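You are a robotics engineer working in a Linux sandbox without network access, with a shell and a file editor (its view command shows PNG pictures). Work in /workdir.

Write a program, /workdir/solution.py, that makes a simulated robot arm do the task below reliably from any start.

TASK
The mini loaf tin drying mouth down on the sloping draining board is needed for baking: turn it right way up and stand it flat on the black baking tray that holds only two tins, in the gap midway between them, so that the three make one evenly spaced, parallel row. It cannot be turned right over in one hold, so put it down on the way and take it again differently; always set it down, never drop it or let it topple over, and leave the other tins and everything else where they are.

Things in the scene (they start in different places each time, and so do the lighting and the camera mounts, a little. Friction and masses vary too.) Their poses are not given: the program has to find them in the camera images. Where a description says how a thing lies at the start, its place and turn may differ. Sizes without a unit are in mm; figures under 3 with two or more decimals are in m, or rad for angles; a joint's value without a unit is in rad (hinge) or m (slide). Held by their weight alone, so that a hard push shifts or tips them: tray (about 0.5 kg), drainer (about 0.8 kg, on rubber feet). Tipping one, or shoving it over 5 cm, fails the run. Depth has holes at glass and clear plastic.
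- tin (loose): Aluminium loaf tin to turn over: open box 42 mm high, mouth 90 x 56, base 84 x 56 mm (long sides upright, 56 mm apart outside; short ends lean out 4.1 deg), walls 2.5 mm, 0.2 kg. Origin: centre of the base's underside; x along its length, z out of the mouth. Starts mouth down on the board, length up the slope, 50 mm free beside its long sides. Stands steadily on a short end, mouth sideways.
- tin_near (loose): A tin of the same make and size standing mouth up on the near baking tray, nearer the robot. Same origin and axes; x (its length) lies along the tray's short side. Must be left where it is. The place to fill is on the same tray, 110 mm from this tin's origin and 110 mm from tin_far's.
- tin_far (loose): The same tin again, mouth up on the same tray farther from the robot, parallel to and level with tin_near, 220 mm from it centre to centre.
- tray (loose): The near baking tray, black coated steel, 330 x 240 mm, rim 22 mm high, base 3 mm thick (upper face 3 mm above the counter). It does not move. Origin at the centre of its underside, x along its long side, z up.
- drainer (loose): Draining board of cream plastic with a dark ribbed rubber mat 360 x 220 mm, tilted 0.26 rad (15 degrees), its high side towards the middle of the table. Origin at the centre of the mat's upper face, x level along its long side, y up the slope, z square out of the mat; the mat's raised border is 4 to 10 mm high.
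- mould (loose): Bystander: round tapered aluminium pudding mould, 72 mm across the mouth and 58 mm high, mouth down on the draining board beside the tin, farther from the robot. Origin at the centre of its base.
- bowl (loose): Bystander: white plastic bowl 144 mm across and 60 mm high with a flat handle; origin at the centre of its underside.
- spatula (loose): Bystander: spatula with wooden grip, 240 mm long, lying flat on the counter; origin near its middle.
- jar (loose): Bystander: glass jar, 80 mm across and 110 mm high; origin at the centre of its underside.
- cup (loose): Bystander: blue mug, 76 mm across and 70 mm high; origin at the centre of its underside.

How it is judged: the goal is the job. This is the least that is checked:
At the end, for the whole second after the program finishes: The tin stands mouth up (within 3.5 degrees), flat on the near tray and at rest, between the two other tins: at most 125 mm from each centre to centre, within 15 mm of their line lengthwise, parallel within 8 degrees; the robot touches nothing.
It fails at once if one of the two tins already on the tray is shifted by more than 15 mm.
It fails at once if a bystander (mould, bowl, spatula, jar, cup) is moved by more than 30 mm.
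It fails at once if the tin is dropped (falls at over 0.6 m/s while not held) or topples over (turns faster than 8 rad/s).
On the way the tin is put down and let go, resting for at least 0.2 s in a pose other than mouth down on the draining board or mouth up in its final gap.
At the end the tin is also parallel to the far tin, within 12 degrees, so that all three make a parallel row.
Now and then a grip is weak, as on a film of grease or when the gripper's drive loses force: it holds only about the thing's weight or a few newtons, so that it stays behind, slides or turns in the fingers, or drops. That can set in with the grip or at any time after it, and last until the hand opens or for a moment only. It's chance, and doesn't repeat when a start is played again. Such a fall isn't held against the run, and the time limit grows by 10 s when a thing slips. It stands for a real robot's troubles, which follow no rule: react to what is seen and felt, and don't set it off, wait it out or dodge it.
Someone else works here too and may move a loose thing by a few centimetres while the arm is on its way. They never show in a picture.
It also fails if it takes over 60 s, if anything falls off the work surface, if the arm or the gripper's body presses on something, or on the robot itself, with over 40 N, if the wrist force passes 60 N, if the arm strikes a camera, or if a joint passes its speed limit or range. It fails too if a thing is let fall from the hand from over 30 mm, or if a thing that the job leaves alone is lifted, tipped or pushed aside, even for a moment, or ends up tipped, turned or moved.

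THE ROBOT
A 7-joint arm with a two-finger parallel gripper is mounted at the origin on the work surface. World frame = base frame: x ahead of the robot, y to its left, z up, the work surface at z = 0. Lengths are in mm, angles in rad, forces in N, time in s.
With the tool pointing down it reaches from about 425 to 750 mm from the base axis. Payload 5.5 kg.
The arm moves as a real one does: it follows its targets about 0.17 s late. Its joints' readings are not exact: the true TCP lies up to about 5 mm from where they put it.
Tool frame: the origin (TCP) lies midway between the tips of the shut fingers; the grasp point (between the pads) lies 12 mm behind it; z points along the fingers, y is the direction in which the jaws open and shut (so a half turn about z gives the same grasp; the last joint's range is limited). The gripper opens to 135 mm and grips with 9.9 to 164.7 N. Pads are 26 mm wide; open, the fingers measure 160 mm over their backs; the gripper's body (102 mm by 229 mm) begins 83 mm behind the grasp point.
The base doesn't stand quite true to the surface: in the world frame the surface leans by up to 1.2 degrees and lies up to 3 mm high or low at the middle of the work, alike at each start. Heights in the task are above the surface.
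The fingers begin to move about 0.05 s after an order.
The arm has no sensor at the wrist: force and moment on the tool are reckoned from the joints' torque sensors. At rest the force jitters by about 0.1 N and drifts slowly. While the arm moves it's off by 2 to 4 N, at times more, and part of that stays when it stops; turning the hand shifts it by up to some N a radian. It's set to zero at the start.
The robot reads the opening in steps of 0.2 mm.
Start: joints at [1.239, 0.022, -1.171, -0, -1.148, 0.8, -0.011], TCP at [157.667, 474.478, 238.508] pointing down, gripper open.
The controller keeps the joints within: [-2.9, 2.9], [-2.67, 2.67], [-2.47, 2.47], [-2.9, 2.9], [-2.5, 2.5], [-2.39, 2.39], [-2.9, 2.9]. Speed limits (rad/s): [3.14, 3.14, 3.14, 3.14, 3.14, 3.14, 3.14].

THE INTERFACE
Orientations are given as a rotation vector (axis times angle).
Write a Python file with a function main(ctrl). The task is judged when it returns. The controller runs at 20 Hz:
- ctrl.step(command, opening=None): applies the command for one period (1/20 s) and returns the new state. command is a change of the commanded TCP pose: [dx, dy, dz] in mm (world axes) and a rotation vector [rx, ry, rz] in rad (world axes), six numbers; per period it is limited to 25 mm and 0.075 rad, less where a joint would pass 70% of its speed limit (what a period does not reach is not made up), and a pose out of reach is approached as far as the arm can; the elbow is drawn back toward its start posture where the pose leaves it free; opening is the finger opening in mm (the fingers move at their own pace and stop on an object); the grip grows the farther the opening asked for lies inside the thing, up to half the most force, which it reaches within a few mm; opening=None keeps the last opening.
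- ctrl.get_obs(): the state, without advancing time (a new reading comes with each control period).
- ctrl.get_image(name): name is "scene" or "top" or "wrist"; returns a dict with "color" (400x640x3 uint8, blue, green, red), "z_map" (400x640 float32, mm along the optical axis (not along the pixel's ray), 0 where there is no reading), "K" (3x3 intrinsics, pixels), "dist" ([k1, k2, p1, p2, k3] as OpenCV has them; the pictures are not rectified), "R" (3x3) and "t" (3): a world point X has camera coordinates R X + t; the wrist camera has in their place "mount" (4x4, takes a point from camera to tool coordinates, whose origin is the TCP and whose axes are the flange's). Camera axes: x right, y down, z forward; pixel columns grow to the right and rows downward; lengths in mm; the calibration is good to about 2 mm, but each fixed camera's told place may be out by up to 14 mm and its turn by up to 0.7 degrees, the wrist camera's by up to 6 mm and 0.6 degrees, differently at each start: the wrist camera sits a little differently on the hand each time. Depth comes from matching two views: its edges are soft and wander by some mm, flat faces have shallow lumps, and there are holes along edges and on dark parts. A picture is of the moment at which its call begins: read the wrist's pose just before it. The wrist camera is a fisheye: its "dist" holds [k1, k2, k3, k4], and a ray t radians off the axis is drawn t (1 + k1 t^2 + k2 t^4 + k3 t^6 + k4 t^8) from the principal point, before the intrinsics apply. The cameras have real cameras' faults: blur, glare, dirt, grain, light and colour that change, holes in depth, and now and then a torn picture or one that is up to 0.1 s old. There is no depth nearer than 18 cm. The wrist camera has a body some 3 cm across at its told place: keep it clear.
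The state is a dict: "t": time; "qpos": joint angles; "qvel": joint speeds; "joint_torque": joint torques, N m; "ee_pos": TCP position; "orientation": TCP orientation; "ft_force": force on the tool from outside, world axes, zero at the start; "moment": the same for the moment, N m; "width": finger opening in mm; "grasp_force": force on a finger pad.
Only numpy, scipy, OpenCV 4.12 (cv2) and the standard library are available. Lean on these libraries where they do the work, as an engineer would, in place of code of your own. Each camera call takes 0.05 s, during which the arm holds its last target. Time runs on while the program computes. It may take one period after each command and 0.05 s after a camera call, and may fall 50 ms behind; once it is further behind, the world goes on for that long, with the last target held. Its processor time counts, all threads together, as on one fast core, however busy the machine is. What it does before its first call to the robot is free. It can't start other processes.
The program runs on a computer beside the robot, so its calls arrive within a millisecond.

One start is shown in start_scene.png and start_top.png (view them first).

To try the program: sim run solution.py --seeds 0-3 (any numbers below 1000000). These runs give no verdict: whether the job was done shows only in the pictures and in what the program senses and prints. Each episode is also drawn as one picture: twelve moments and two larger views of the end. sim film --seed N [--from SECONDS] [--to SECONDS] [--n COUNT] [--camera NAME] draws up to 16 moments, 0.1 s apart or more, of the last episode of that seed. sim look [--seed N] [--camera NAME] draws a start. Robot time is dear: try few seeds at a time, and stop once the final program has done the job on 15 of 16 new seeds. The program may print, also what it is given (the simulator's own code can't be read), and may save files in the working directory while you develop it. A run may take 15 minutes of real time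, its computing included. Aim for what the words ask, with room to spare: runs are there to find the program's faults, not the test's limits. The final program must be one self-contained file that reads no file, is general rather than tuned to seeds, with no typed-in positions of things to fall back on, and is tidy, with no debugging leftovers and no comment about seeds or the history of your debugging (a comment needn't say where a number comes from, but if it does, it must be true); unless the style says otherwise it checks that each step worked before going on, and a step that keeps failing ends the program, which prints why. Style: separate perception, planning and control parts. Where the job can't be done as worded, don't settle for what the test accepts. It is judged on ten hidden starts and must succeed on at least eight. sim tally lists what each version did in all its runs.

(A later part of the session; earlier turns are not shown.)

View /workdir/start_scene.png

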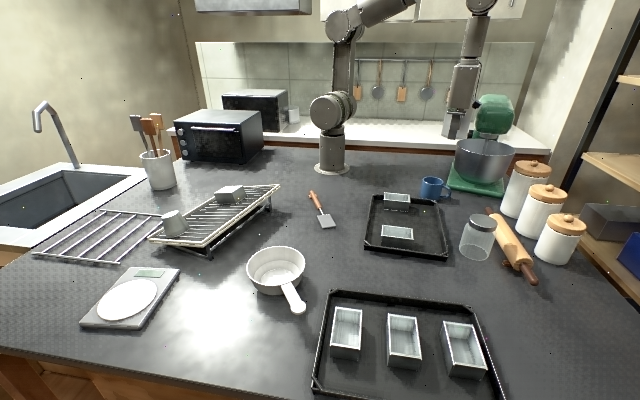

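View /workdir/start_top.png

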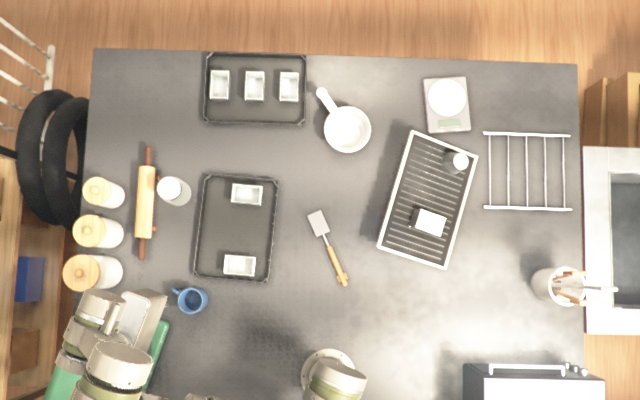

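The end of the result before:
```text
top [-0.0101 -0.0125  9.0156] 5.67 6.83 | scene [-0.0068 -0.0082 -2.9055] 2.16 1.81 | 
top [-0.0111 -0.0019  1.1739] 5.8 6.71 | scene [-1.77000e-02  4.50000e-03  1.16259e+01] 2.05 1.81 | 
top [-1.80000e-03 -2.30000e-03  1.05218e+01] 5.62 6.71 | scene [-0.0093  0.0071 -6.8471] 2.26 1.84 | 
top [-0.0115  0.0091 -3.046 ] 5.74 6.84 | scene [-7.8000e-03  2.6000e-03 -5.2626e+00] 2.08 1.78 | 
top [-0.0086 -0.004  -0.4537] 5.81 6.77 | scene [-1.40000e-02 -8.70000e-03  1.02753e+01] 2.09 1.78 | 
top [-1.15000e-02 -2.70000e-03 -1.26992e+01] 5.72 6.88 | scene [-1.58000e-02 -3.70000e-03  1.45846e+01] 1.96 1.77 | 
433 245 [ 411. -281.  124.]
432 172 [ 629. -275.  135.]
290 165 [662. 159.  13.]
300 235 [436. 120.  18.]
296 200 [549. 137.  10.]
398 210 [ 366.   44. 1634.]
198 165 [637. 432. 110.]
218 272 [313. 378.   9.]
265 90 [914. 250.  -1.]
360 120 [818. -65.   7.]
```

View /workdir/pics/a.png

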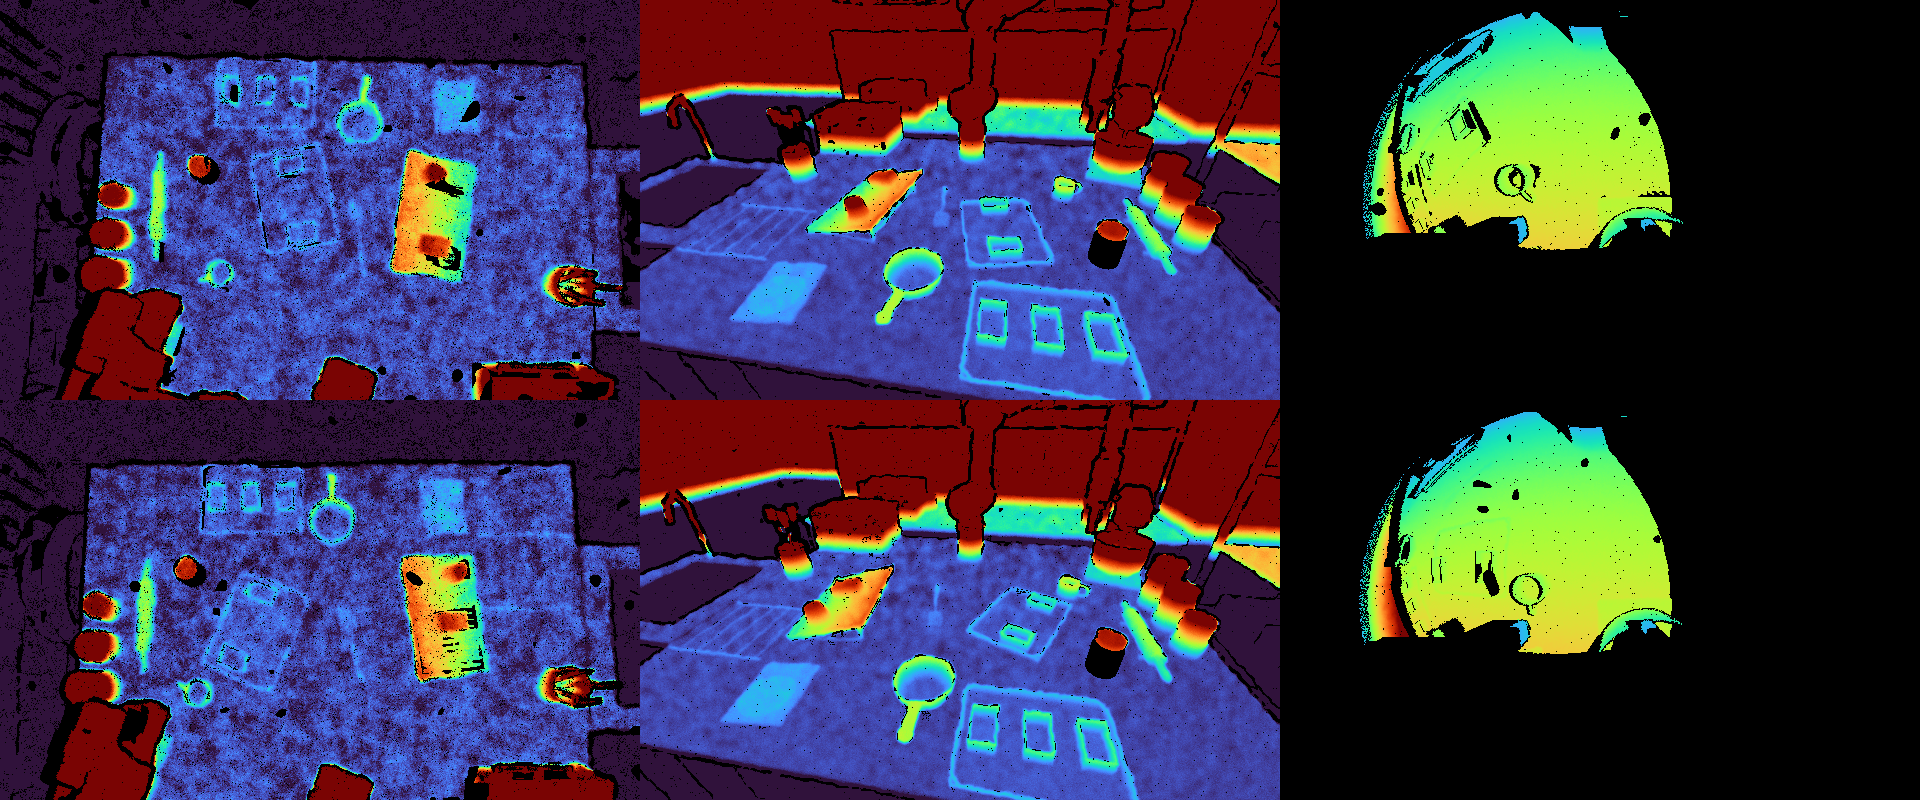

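```bash
cd /workdir; cat > dev/explore.py <<'E'
import pickle,numpy as np
from scipy.spatial.transform import Rotation as Ro
def main(ctrl):
    o=ctrl.get_obs(); log=[];shots=[]
    S={'p':o['ee_pos'].copy(),'R':Ro.from_rotvec(o['orientation'])}
    def step(c,op=None):
        o=ctrl.step(c,op);log.append(dict(o,cp=S['p'].copy(),cR=S['R'].as_rotvec()));return o
    def move(p,R,op=None):
        dp=np.array(p)-S['p'];dr=(R*S['R'].inv()).as_rotvec()
        n=int(max(np.linalg.norm(dp)/12,np.linalg.norm(dr)/.045,4)*1.5)
        s=np.diff((1-np.cos(np.linspace(0,np.pi,n+1)))/2)
        for k in s:
            S['p']=S['p']+dp*k;S['R']=Ro.from_rotvec(dr*k)*S['R'];step(np.r_[dp*k,dr*k],op)
        for i in range(8):o=step(np.zeros(6),op)
        print(round(o['t'],1),(o['ee_pos']-p).round(1),np.round((Ro.from_rotvec(o['orientation'])*R.inv()).magnitude(),3),o['qpos'].round(2),o['ft_force'].round(1))
    def shot():
        shots.append({'obs':ctrl.get_obs(),**{n:ctrl.get_image(n) for n in['wrist','scene','top']}})
    def ori(yaw,psi,side):
        y=np.array([np.cos(yaw),np.sin(yaw),0])*side;z=np.array([0,0,-1.])
        return Ro.from_rotvec(-psi*np.array([np.cos(yaw),np.sin(yaw),0]))*Ro.from_matrix(np.c_[np.cross(y,z),y,z])
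    r=np.radians
    move([400,330,260],S['R'])
    move([549,137,150],ori(r(10),0,1));shot()
    for op in(90,56,0,90):
        for i in range(14):o=step(np.zeros(6),op)
        print(op,[round(l['width']) for l in log[-14:]]);shot()
    move([549,137,110],ori(r(10),r(45),1));shot()
    move([549,137,110],ori(r(10),r(-50),1));shot()
    move([500,0,260],ori(r(0),0,1))
    move([411,-281,220],ori(r(-6),0,1));shot()
    move([414,-250,170],ori(r(-6),r(35),1));shot()
    move([414,-250,240],ori(r(-6),0,1))
    move([414,-250,240],Ro.from_rotvec([0,0,-1.5])*S['R']) if abs(log[-1]['qpos'][6]+1.5)<1 and 0 else None
    m=Ro.from_matrix(np.c_[[-1,0,0],[0,1,0],[0,0,-1]])
    move([450,-250,240],m);shot()
    move([411,-281,220],ori(r(-6),0,-1));shot()
    move([414,-250,170],ori(r(-6),r(35),-1));shot()
    move([500,0,260],ori(r(0),0,-1))
    move([549,137,110],ori(r(10),r(-50),-1));shot()
    move([549,137,110],ori(r(10),r(50),-1));shot()
    move([600,100,200],Ro.from_rotvec([0,-.6,0])*m);shot()
    move([500,100,200],Ro.from_rotvec([0,.5,0])*m);shot()
    move([300,0,150],m);shot()
    pickle.dump((log,shots),open('/workdir/data/explore.pkl','wb'))
E
sim run dev/explore.py --seeds 0; ls pics
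python3 - <<'E'
import pickle,cv2,numpy as np
log,sh=pickle.load(open('/workdir/data/explore.pkl','rb'))
def z(s):
    z=s['wrist']['z_map'];h=cv2.applyColorMap(np.clip((z-130)/1.2,0,255).astype(np.uint8),cv2.COLORMAP_TURBO);h[z==0]=0;return h
t=[np.vstack([s['wrist']['color'][:270,120:520],z(s)[:270,120:520]]) for s in sh]
while len(t)%5:t.append(t[0]*0)
cv2.imwrite('/workdir/pics/a.png',np.vstack([np.hstack(t[i:i+5]) for i in range(0,15,5)]))
E
```

View /workdir/pics/a.png

```text
seed 0: stopped at 46.60 s: the program stopped with an error, or used up its computing time (46.6 s)
  peaks (forces smoothed over 0.04 s; joint_speed as a share of its limit): {'wrist_N': 1.66, 'joint_speed': 0.41}
  printed:
    Traceback (most recent call last):
      File "/workdir/dev/explore.py", line 44, in main
        pickle.dump((log,shots),open('/workdir/data/explore.pkl','wb'))
        ~~~~~~~~~~~^^^^^^^^^^^^^^^^^^^^^^^^^^^^^^^^^^^^^^^^^^^^^^^^^^^^
    OSError: [Errno 27] File too large
    2.1 [-0.1  0.4  0.5] 0.001 [ 0.68  0.08 -1.07  0.   -1.12  0.87 -0.57] [-1.   1.7 -1.7]
    7.0 [-0.4  0.8  0.2] 0.001 [ 0.24  0.19 -1.19 -0.   -1.04  0.72  1.63] [-1.4 -6.7 -0.2]
    90 [135, 131, 123, 113, 103, 95, 92, 91, 90, 90, 90, 90, 90, 90]
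    56 [90, 86, 78, 68, 60, 57, 57, 56, 56, 56, 56, 56, 56, 56]
    0 [56, 52, 44, 34, 24, 14, 6, 2, 1, 0, 0, 0, 0, 0]
    90 [0, 5, 13, 22, 32, 42, 52, 62, 72, 82, 87, 89, 90, 90]
    12.2 [0.7 0.4 0.4] 0.001 [ 0.8   0.57 -1.12 -0.65 -1.01  0.9   2.12] [ 1.7 -7.5  2.6]
    15.5 [0.4 0.3 0.5] 0.002 [-0.42  0.51 -1.22  0.73 -1.05  0.85  1.04] [ 0.3 -6.9 -2.7]
    17.5 [ 0.2  0.5 -0.3] 0.001 [-0.01  0.04 -1.11  0.   -1.15  0.84  1.56] [-0.7 -9.3 -2.3]
    19.8 [-0.4  0.4  0.5] 0.002 [-0.61  0.01 -1.22 -0.   -1.15  0.76  1.07] [-0.8 -6.2  0.1]
    21.3 [1.6 0.  1.5] 0.004 [ 0.11 -0.14 -1.67 -0.6  -1.19  0.53  1.73] [-0.9 -7.8  3.6]
    22.9 [-0.4  0.3 -0.4] 0.004 [-0.55 -0.02 -1.21 -0.   -1.17  0.78  1.12] [-1.1 -8.  -2.1]
    26.0 [-0.  -0.   0.5] 0.001 [-0.52  0.06 -1.13  0.   -1.13  0.82 -0.52] [ 2.  -4.3  1. ]
    28.9 [0.5 0.6 0.6] 0.002 [-0.61  0.01 -1.22  0.   -1.15  0.77 -2.08] [ 0.6  1.9 -0.1]
    30.5 [0.1 0.4 1.2] 0.005 [ 0.11 -0.14 -1.67 -0.6  -1.19  0.53 -1.41] [-0.9 -1.1 -1.5]
    32.8 [-0.1  0.1  0.3] 0.001 [-0.01  0.03 -1.12  0.   -1.14  0.85 -1.58] [-2.8 -0.8 -1.1]
    34.6 [-0.   0.3  0.5] 0.001 [-0.43  0.51 -1.23  0.73 -1.05  0.85 -2.1 ] [-1.6 -2.3  4.5]
    38.0 [0.3 0.3 0.6] 0.002 [ 0.84  0.63 -1.1  -0.7  -1.01  0.94 -0.99] [-2.  -3.  -2.3]
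    42.1 [0.5 0.5 0.9] 0.002 [ 0.31 -0.42 -1.81 -0.19 -1.04  0.14  0.33] [ 2.2 -2.5  1.8]
    44.5 [0.4 0.4 0.8] 0.003 [ 0.12  0.66 -0.62  0.08 -0.97  1.39  0.16] [ 3.6 -3.6 -3.1]
    46.5 [0.5 1.5 0.8] 0.002 [-0.02 -0.57 -1.8   0.   -1.39  0.52 -0.02] [ 3.3 -2.4 -0.2]
seed 0 drawn, picture: /workdir/pics/film_7_0.png
1 run
a.png
b.png
c.png
film_7_0.png
Traceback (most recent call last):
  File "<stdin>", line 2, in <module>
_pickle.UnpicklingError: pickle data was truncated
```

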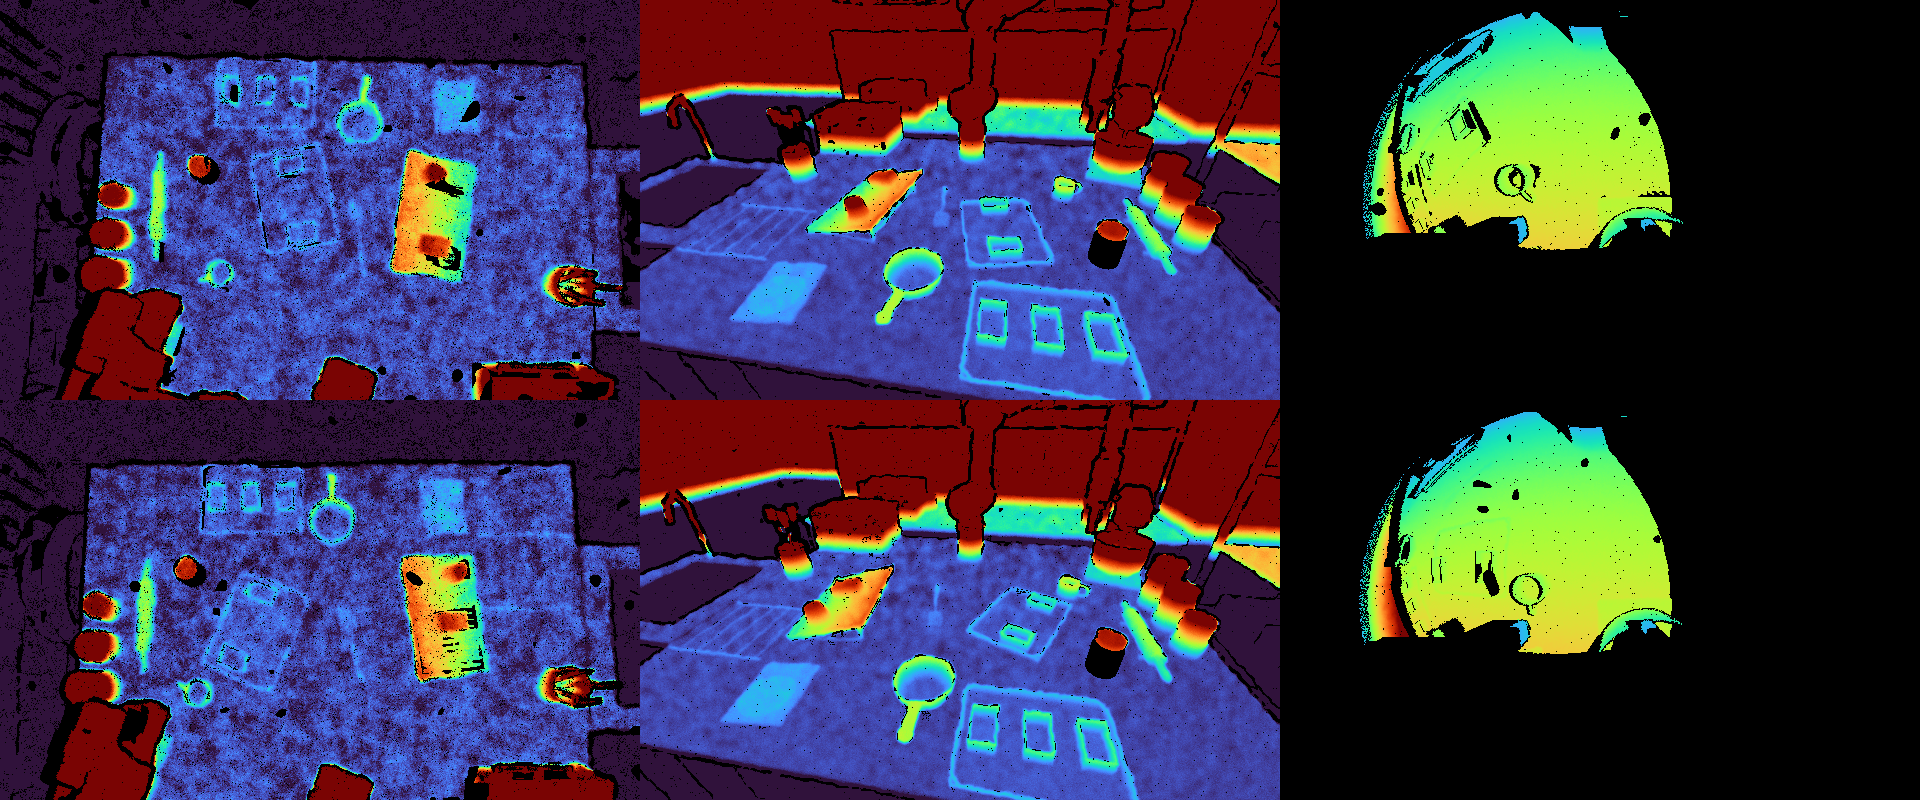

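```bash
cd /workdir; ls -l data/explore.pkl; python3 - <<'E'
import pickle,cv2,numpy as np
u=pickle._Unpickler(open('/workdir/data/explore.pkl','rb'))
try:u.load()
except Exception as e:print(repr(e))
v=list(u.memo.values())
log=[x for x in v if isinstance(x,dict) and 'cp' in x];sh=[x for x in v if isinstance(x,dict) and 'top' in x and 'obs' in x]
print(len(log),len(sh))
pickle.dump((log,sh),open('/workdir/data/explore2.pkl','wb'))
def z(s):
    z=s['wrist']['z_map'];h=cv2.applyColorMap(np.clip((z-130)/1.2,0,255).astype(np.uint8),cv2.COLORMAP_TURBO);h[z==0]=0;return h
t=[np.vstack([s['wrist']['color'][:270,120:520],z(s)[:270,120:520]]) for s in sh]
while len(t)%4:t.append(t[0]*0)
cv2.imwrite('/workdir/pics/a.png',np.vstack([np.hstack(t[i:i+4]) for i in range(0,len(t),4)]))
E
```

View /workdir/pics/a.png

View /workdir/pics/film_7_0.png

```text
-rw-r--r-- 1 agent agent 67108864 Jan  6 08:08 data/explore.pkl
EOFError()
881 12
```

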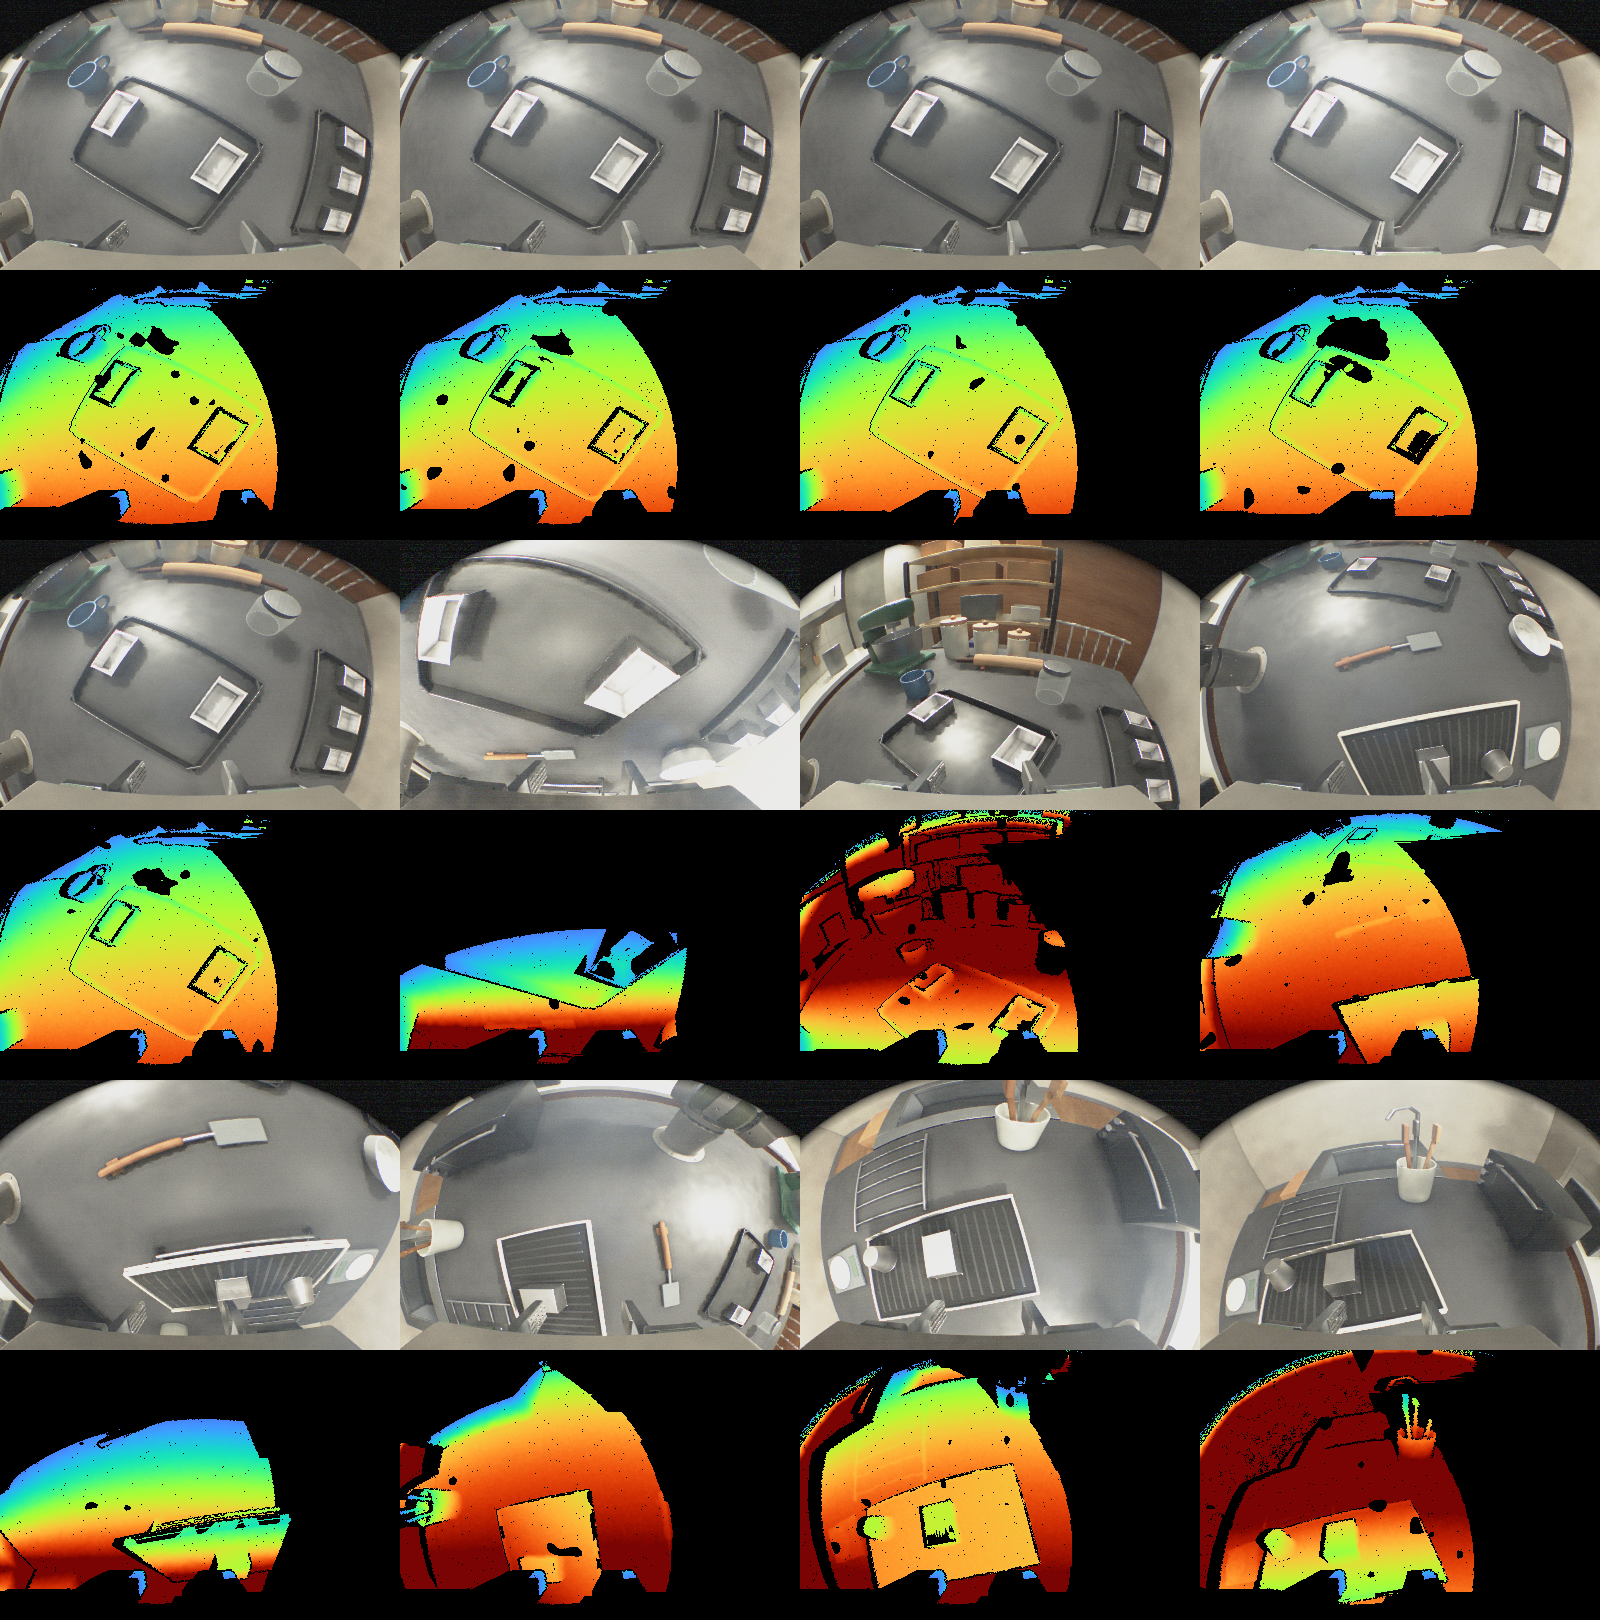

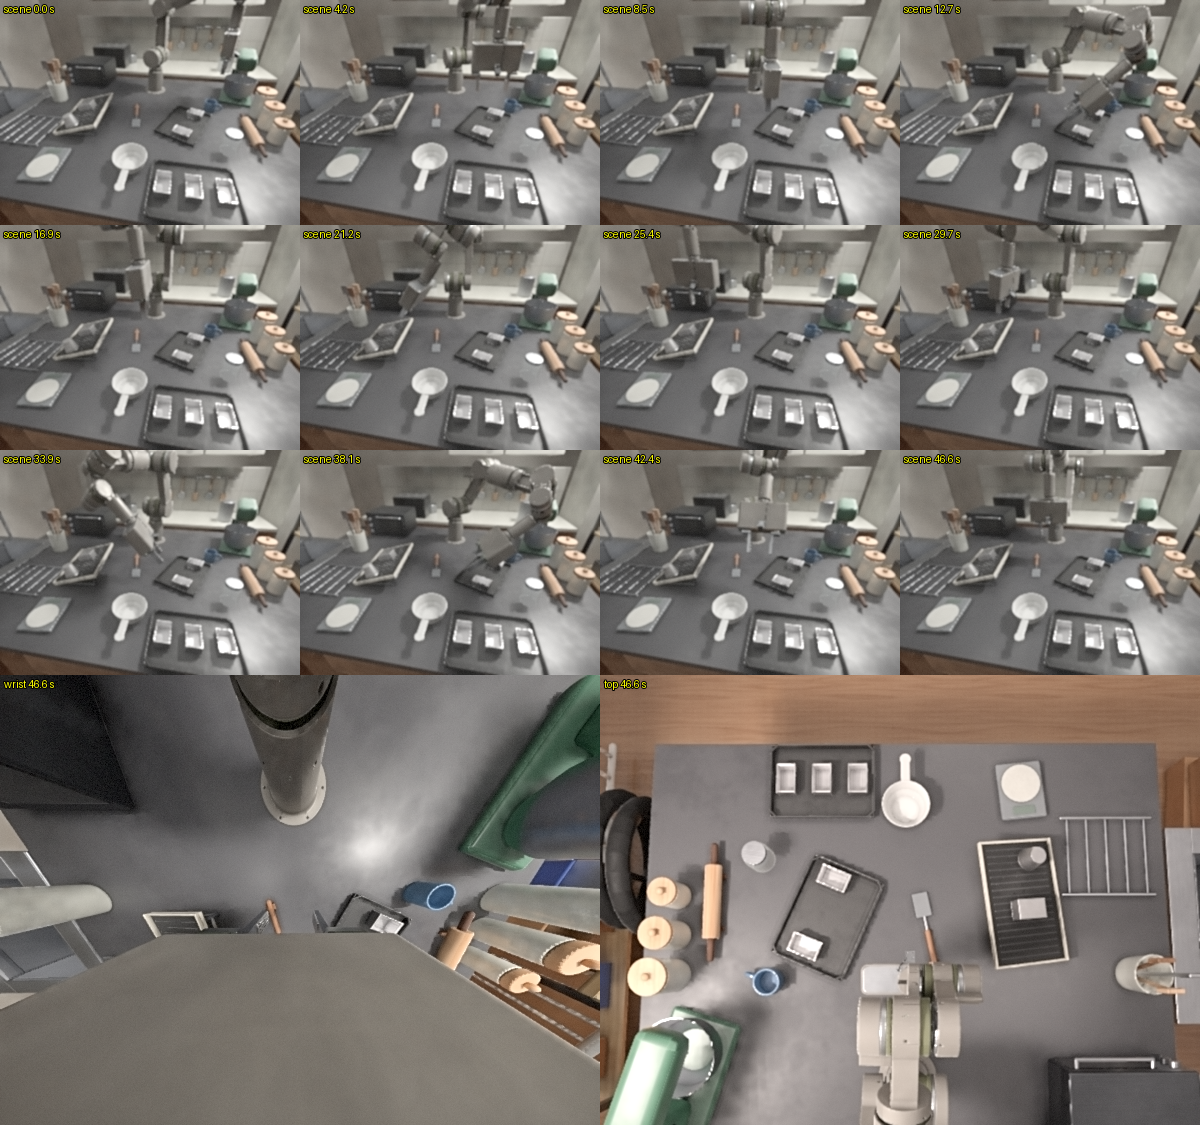

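```bash
cd /workdir; rm data/explore.pkl; cat > dev/kin.py <<'E'
import pickle,numpy as np
from scipy.spatial.transform import Rotation as Ro
from scipy.optimize import least_squares
np.set_printoptions(suppress=True,precision=3,linewidth=150)
log,sh=pickle.load(open('data/explore2.pkl','rb'))
L=log[::4];Q=np.array([l['qpos'] for l in L]);P=np.array([l['ee_pos'] for l in L]);R=Ro.from_rotvec([l['orientation'] for l in L])
def fk(ax,off,Rt,Q):
    r=Ro.identity(len(Q));p=np.zeros((len(Q),3))
    for i in range(7):
        p=p+r.apply(off[i]);r=r*Ro.from_rotvec(Q[:,i:i+1]*ax[i])
    return p+r.apply(off[7]),r*Rt
def ro(x):
    ax=x[:21].reshape(7,3);ax=ax/np.linalg.norm(ax,axis=1)[:,None]
    return np.r_[(fk(ax,np.zeros((8,3)),Ro.from_rotvec(x[21:]),Q)[1]*R.inv()).as_rotvec().ravel()]
x0=np.r_[0,0,1,0,1,0,0,-1,0,0,0,1,0,-1,0,0,1,0,0,0,1,0,0,0.]
best=None
for s4 in(1,-1):
  for s7 in (1,-1):
    x=x0.copy();x[11]=s4;x[20]=s7
    r=least_squares(ro,x,max_nfev=30);print(r.cost)
    if best is None or r.cost<best.cost:best=r
ax=best.x[:21].reshape(7,3);ax/=np.linalg.norm(ax,axis=1)[:,None];print(ax,best.x[21:])
ax=ax.round();Rt=Ro.from_rotvec(best.x[21:])
r=least_squares(lambda x:np.r_[(fk(ax,x.reshape(8,3),Rt,Q)[0]-P).ravel(),x*1e-3],np.zeros(24));print(r.x.reshape(8,3),np.abs(r.fun[:-24]).max())
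E
python3 dev/kin.py
cat > dev/v3.py <<'E'
import pickle,cv2,numpy as np
from scipy.spatial.transform import Rotation as Ro
np.set_printoptions(suppress=True,precision=4,linewidth=150)
log,sh=pickle.load(open('data/explore2.pkl','rb'))
v,u=np.mgrid[:400,:640];im=sh[0]['wrist']
n=cv2.fisheye.undistortPoints(np.stack([u,v],-1).reshape(-1,1,2).astype(np.float64),np.array(im['K']),np.array(im['dist'])).reshape(400,640,2)
T=[]
for s in sh:
    im=s['wrist'];z=im['z_map'];P=np.dstack([n*z[...,None],z]);M=np.array(im['mount'])
    Pt=P@M[:3,:3].T+M[:3,3];W=Pt@Ro.from_rotvec(s['obs']['orientation']).as_matrix().T+s['obs']['ee_pos']
    m=(z>0)&(z<600)&(abs(W[...,2])<20)&(np.linalg.norm(n,axis=2)<1.5)
    A=np.c_[W[m][:,:2]-[550,0],np.ones(m.sum())];zz=W[m][:,2];k=np.ones(len(zz),bool)
    for i in range(8):
        p=np.linalg.lstsq(A[k],zz[k],rcond=None)[0];r=zz-A@p;k=abs(r)<2.2*r[k].std()
    print(p,r[k].std().round(2))
    h=W[...,2]-(W[...,0]-550)*p[0]-W[...,1]*p[1]-p[2]
    h=cv2.applyColorMap(np.clip((h+5)*12,0,255).astype(np.uint8),cv2.COLORMAP_TURBO);h[z==0]=0;T.append(h)
    f=(z>0)&(Pt[...,2]<10)&(abs(Pt[...,0])<30)&(abs(Pt[...,1])<90)
    for sg in(-1,1):
        q=Pt[f&(Pt[...,1]*sg>0)]
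        if len(q):print('   finger',round(s['obs']['width'],1),len(q),np.percentile(q,[3,50,97],axis=0).T.round(1).tolist())
up=lambda a,k=3:cv2.resize(a,None,fx=k,fy=k,interpolation=cv2.INTER_CUBIC)
cv2.imwrite('pics/a.png',np.vstack([np.hstack([up(sh[0]['wrist']['color'][50:260,160:460]),up(T[0][50:260,160:460])]),np.hstack([up(sh[2]['wrist']['color'][190:270,220:400],5),up(sh[3]['wrist']['color'][190:270,220:400],5)]),np.hstack([up(sh[11]['wrist']['color'][140:260,190:370],5),up(sh[10]['wrist']['color'][140:260,190:370],5)])]))
E
python3 dev/v3.py
```

View /workdir/pics/a.png

```text
2.2654009325228027e-29
300.93556562528664
7.635451950744429e-29
401.30063592957583
[[ 0.  0.  1.]
 [ 0.  1.  0.]
 [ 0. -1.  0.]
 [ 0.  0.  1.]
 [ 0. -1.  0.]
 [ 0.  1.  0.]
 [ 0.  0.  1.]] [0. 0. 0.]
[[  0.      0.    139.26 ]
 [ -0.      7.063 139.26 ]
 [  0.      7.063 313.83 ]
 [ -0.      7.063 212.34 ]
 [ -0.     -5.167 212.34 ]
 [ -0.     -5.167 136.711]
 [  0.     -5.167 207.495]
 [  0.      0.    207.495]] 7.526935925739053e-05
[-0.0176 -0.0026  6.4636] 1.89
   finger 135.3 200 [[-13.8, 0.2, 9.0], [-73.4, -64.9, -63.8], [-31.3, -20.7, -5.1]]
   finger 135.3 109 [[0.3, 7.9, 9.6], [69.7, 73.3, 81.9], [-27.8, -18.3, -4.7]]
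[-0.0174 -0.003   6.5875] 1.86
   finger 89.9 180 [[-15.7, 4.0, 9.5], [-52.5, -42.6, -41.3], [-30.3, -20.5, -3.3]]
   finger 89.9 83 [[5.3, 8.7, 9.6], [47.8, 52.6, 60.4], [-26.2, -18.3, -6.6]]
[-0.0176 -0.0032  6.5598] 1.84
   finger 55.9 146 [[-16.7, 6.7, 9.2], [-35.4, -26.8, -24.8], [-28.6, -18.7, 0.1]]
   finger 55.9 82 [[6.3, 8.7, 9.6], [31.0, 36.4, 42.6], [-27.8, -17.6, -4.7]]
[-0.018  -0.0015  6.1907] 1.81
   finger 0.4 60 [[8.2, 9.2, 9.8], [-8.8, -4.0, -0.3], [-27.8, -19.7, -7.9]]
   finger 0.4 99 [[6.6, 8.6, 9.7], [0.5, 7.7, 14.8], [-27.0, -19.8, -6.6]]
[-0.0173 -0.0027  6.5501] 1.85
   finger 89.9 165 [[-14.5, 0.8, 9.5], [-51.0, -42.3, -41.3], [-30.8, -21.6, -7.7]]
   finger 89.9 76 [[5.5, 8.7, 9.8], [47.7, 52.1, 59.5], [-25.9, -17.9, -5.6]]
[-0.0196  0.0053  6.131 ] 1.44
   finger 89.9 185 [[-13.8, 3.6, 9.5], [-52.1, -42.6, -41.3], [-31.0, -20.4, -3.8]]
   finger 89.9 81 [[6.8, 8.7, 9.5], [47.7, 52.9, 59.1], [-26.2, -18.9, -5.9]]
[-0.0106 -0.0089  6.2952] 1.65
   finger 89.9 139 [[-14.0, -0.9, 9.1], [-46.6, -42.0, -41.0], [-30.9, -20.3, -3.0]]
   finger 89.9 81 [[5.6, 8.8, 9.5], [47.9, 52.7, 60.4], [-26.4, -18.5, -2.0]]
[-0.0149 -0.0028  5.4836] 1.15
   finger 89.9 159 [[-13.9, 1.2, 9.1], [-51.6, -42.4, -41.1], [-30.6, -21.4, -5.5]]
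   finger 89.9 89 [[4.3, 8.7, 9.5], [47.7, 52.9, 60.4], [-26.4, -18.1, 0.1]]
[-0.0161 -0.0015  5.5691] 0.94
   finger 89.9 181 [[-12.1, 2.9, 9.2], [-52.0, -42.2, -41.1], [-30.6, -20.7, -9.1]]
   finger 89.9 80 [[4.5, 8.6, 9.3], [47.7, 52.7, 60.9], [-26.6, -17.7, -6.8]]
[-0.0035 -0.0076  5.6294] 1.23
   finger 89.9 183 [[-15.6, 2.9, 9.4], [-51.9, -42.5, -41.3], [-30.3, -19.9, -4.5]]
   finger 89.9 86 [[6.7, 8.9, 9.8], [47.6, 52.9, 59.2], [-27.0, -18.3, -5.6]]
[0.0014 0.0027 9.2563] 1.17
   finger 89.9 188 [[-15.1, 2.2, 9.2], [-52.1, -42.4, -41.4], [-30.5, -20.0, -4.4]]
   finger 89.9 85 [[2.8, 8.3, 9.2], [47.6, 52.9, 62.2], [-26.5, -17.3, -1.4]]
[-0.0022  0.0048  3.9876] 1.22
   finger 89.9 185 [[-15.7, 2.8, 9.5], [-51.4, -42.8, -41.5], [-30.3, -19.7, -5.0]]
   finger 89.9 88 [[6.1, 8.6, 9.5], [47.7, 52.9, 59.6], [-25.7, -17.7, -1.0]]
```

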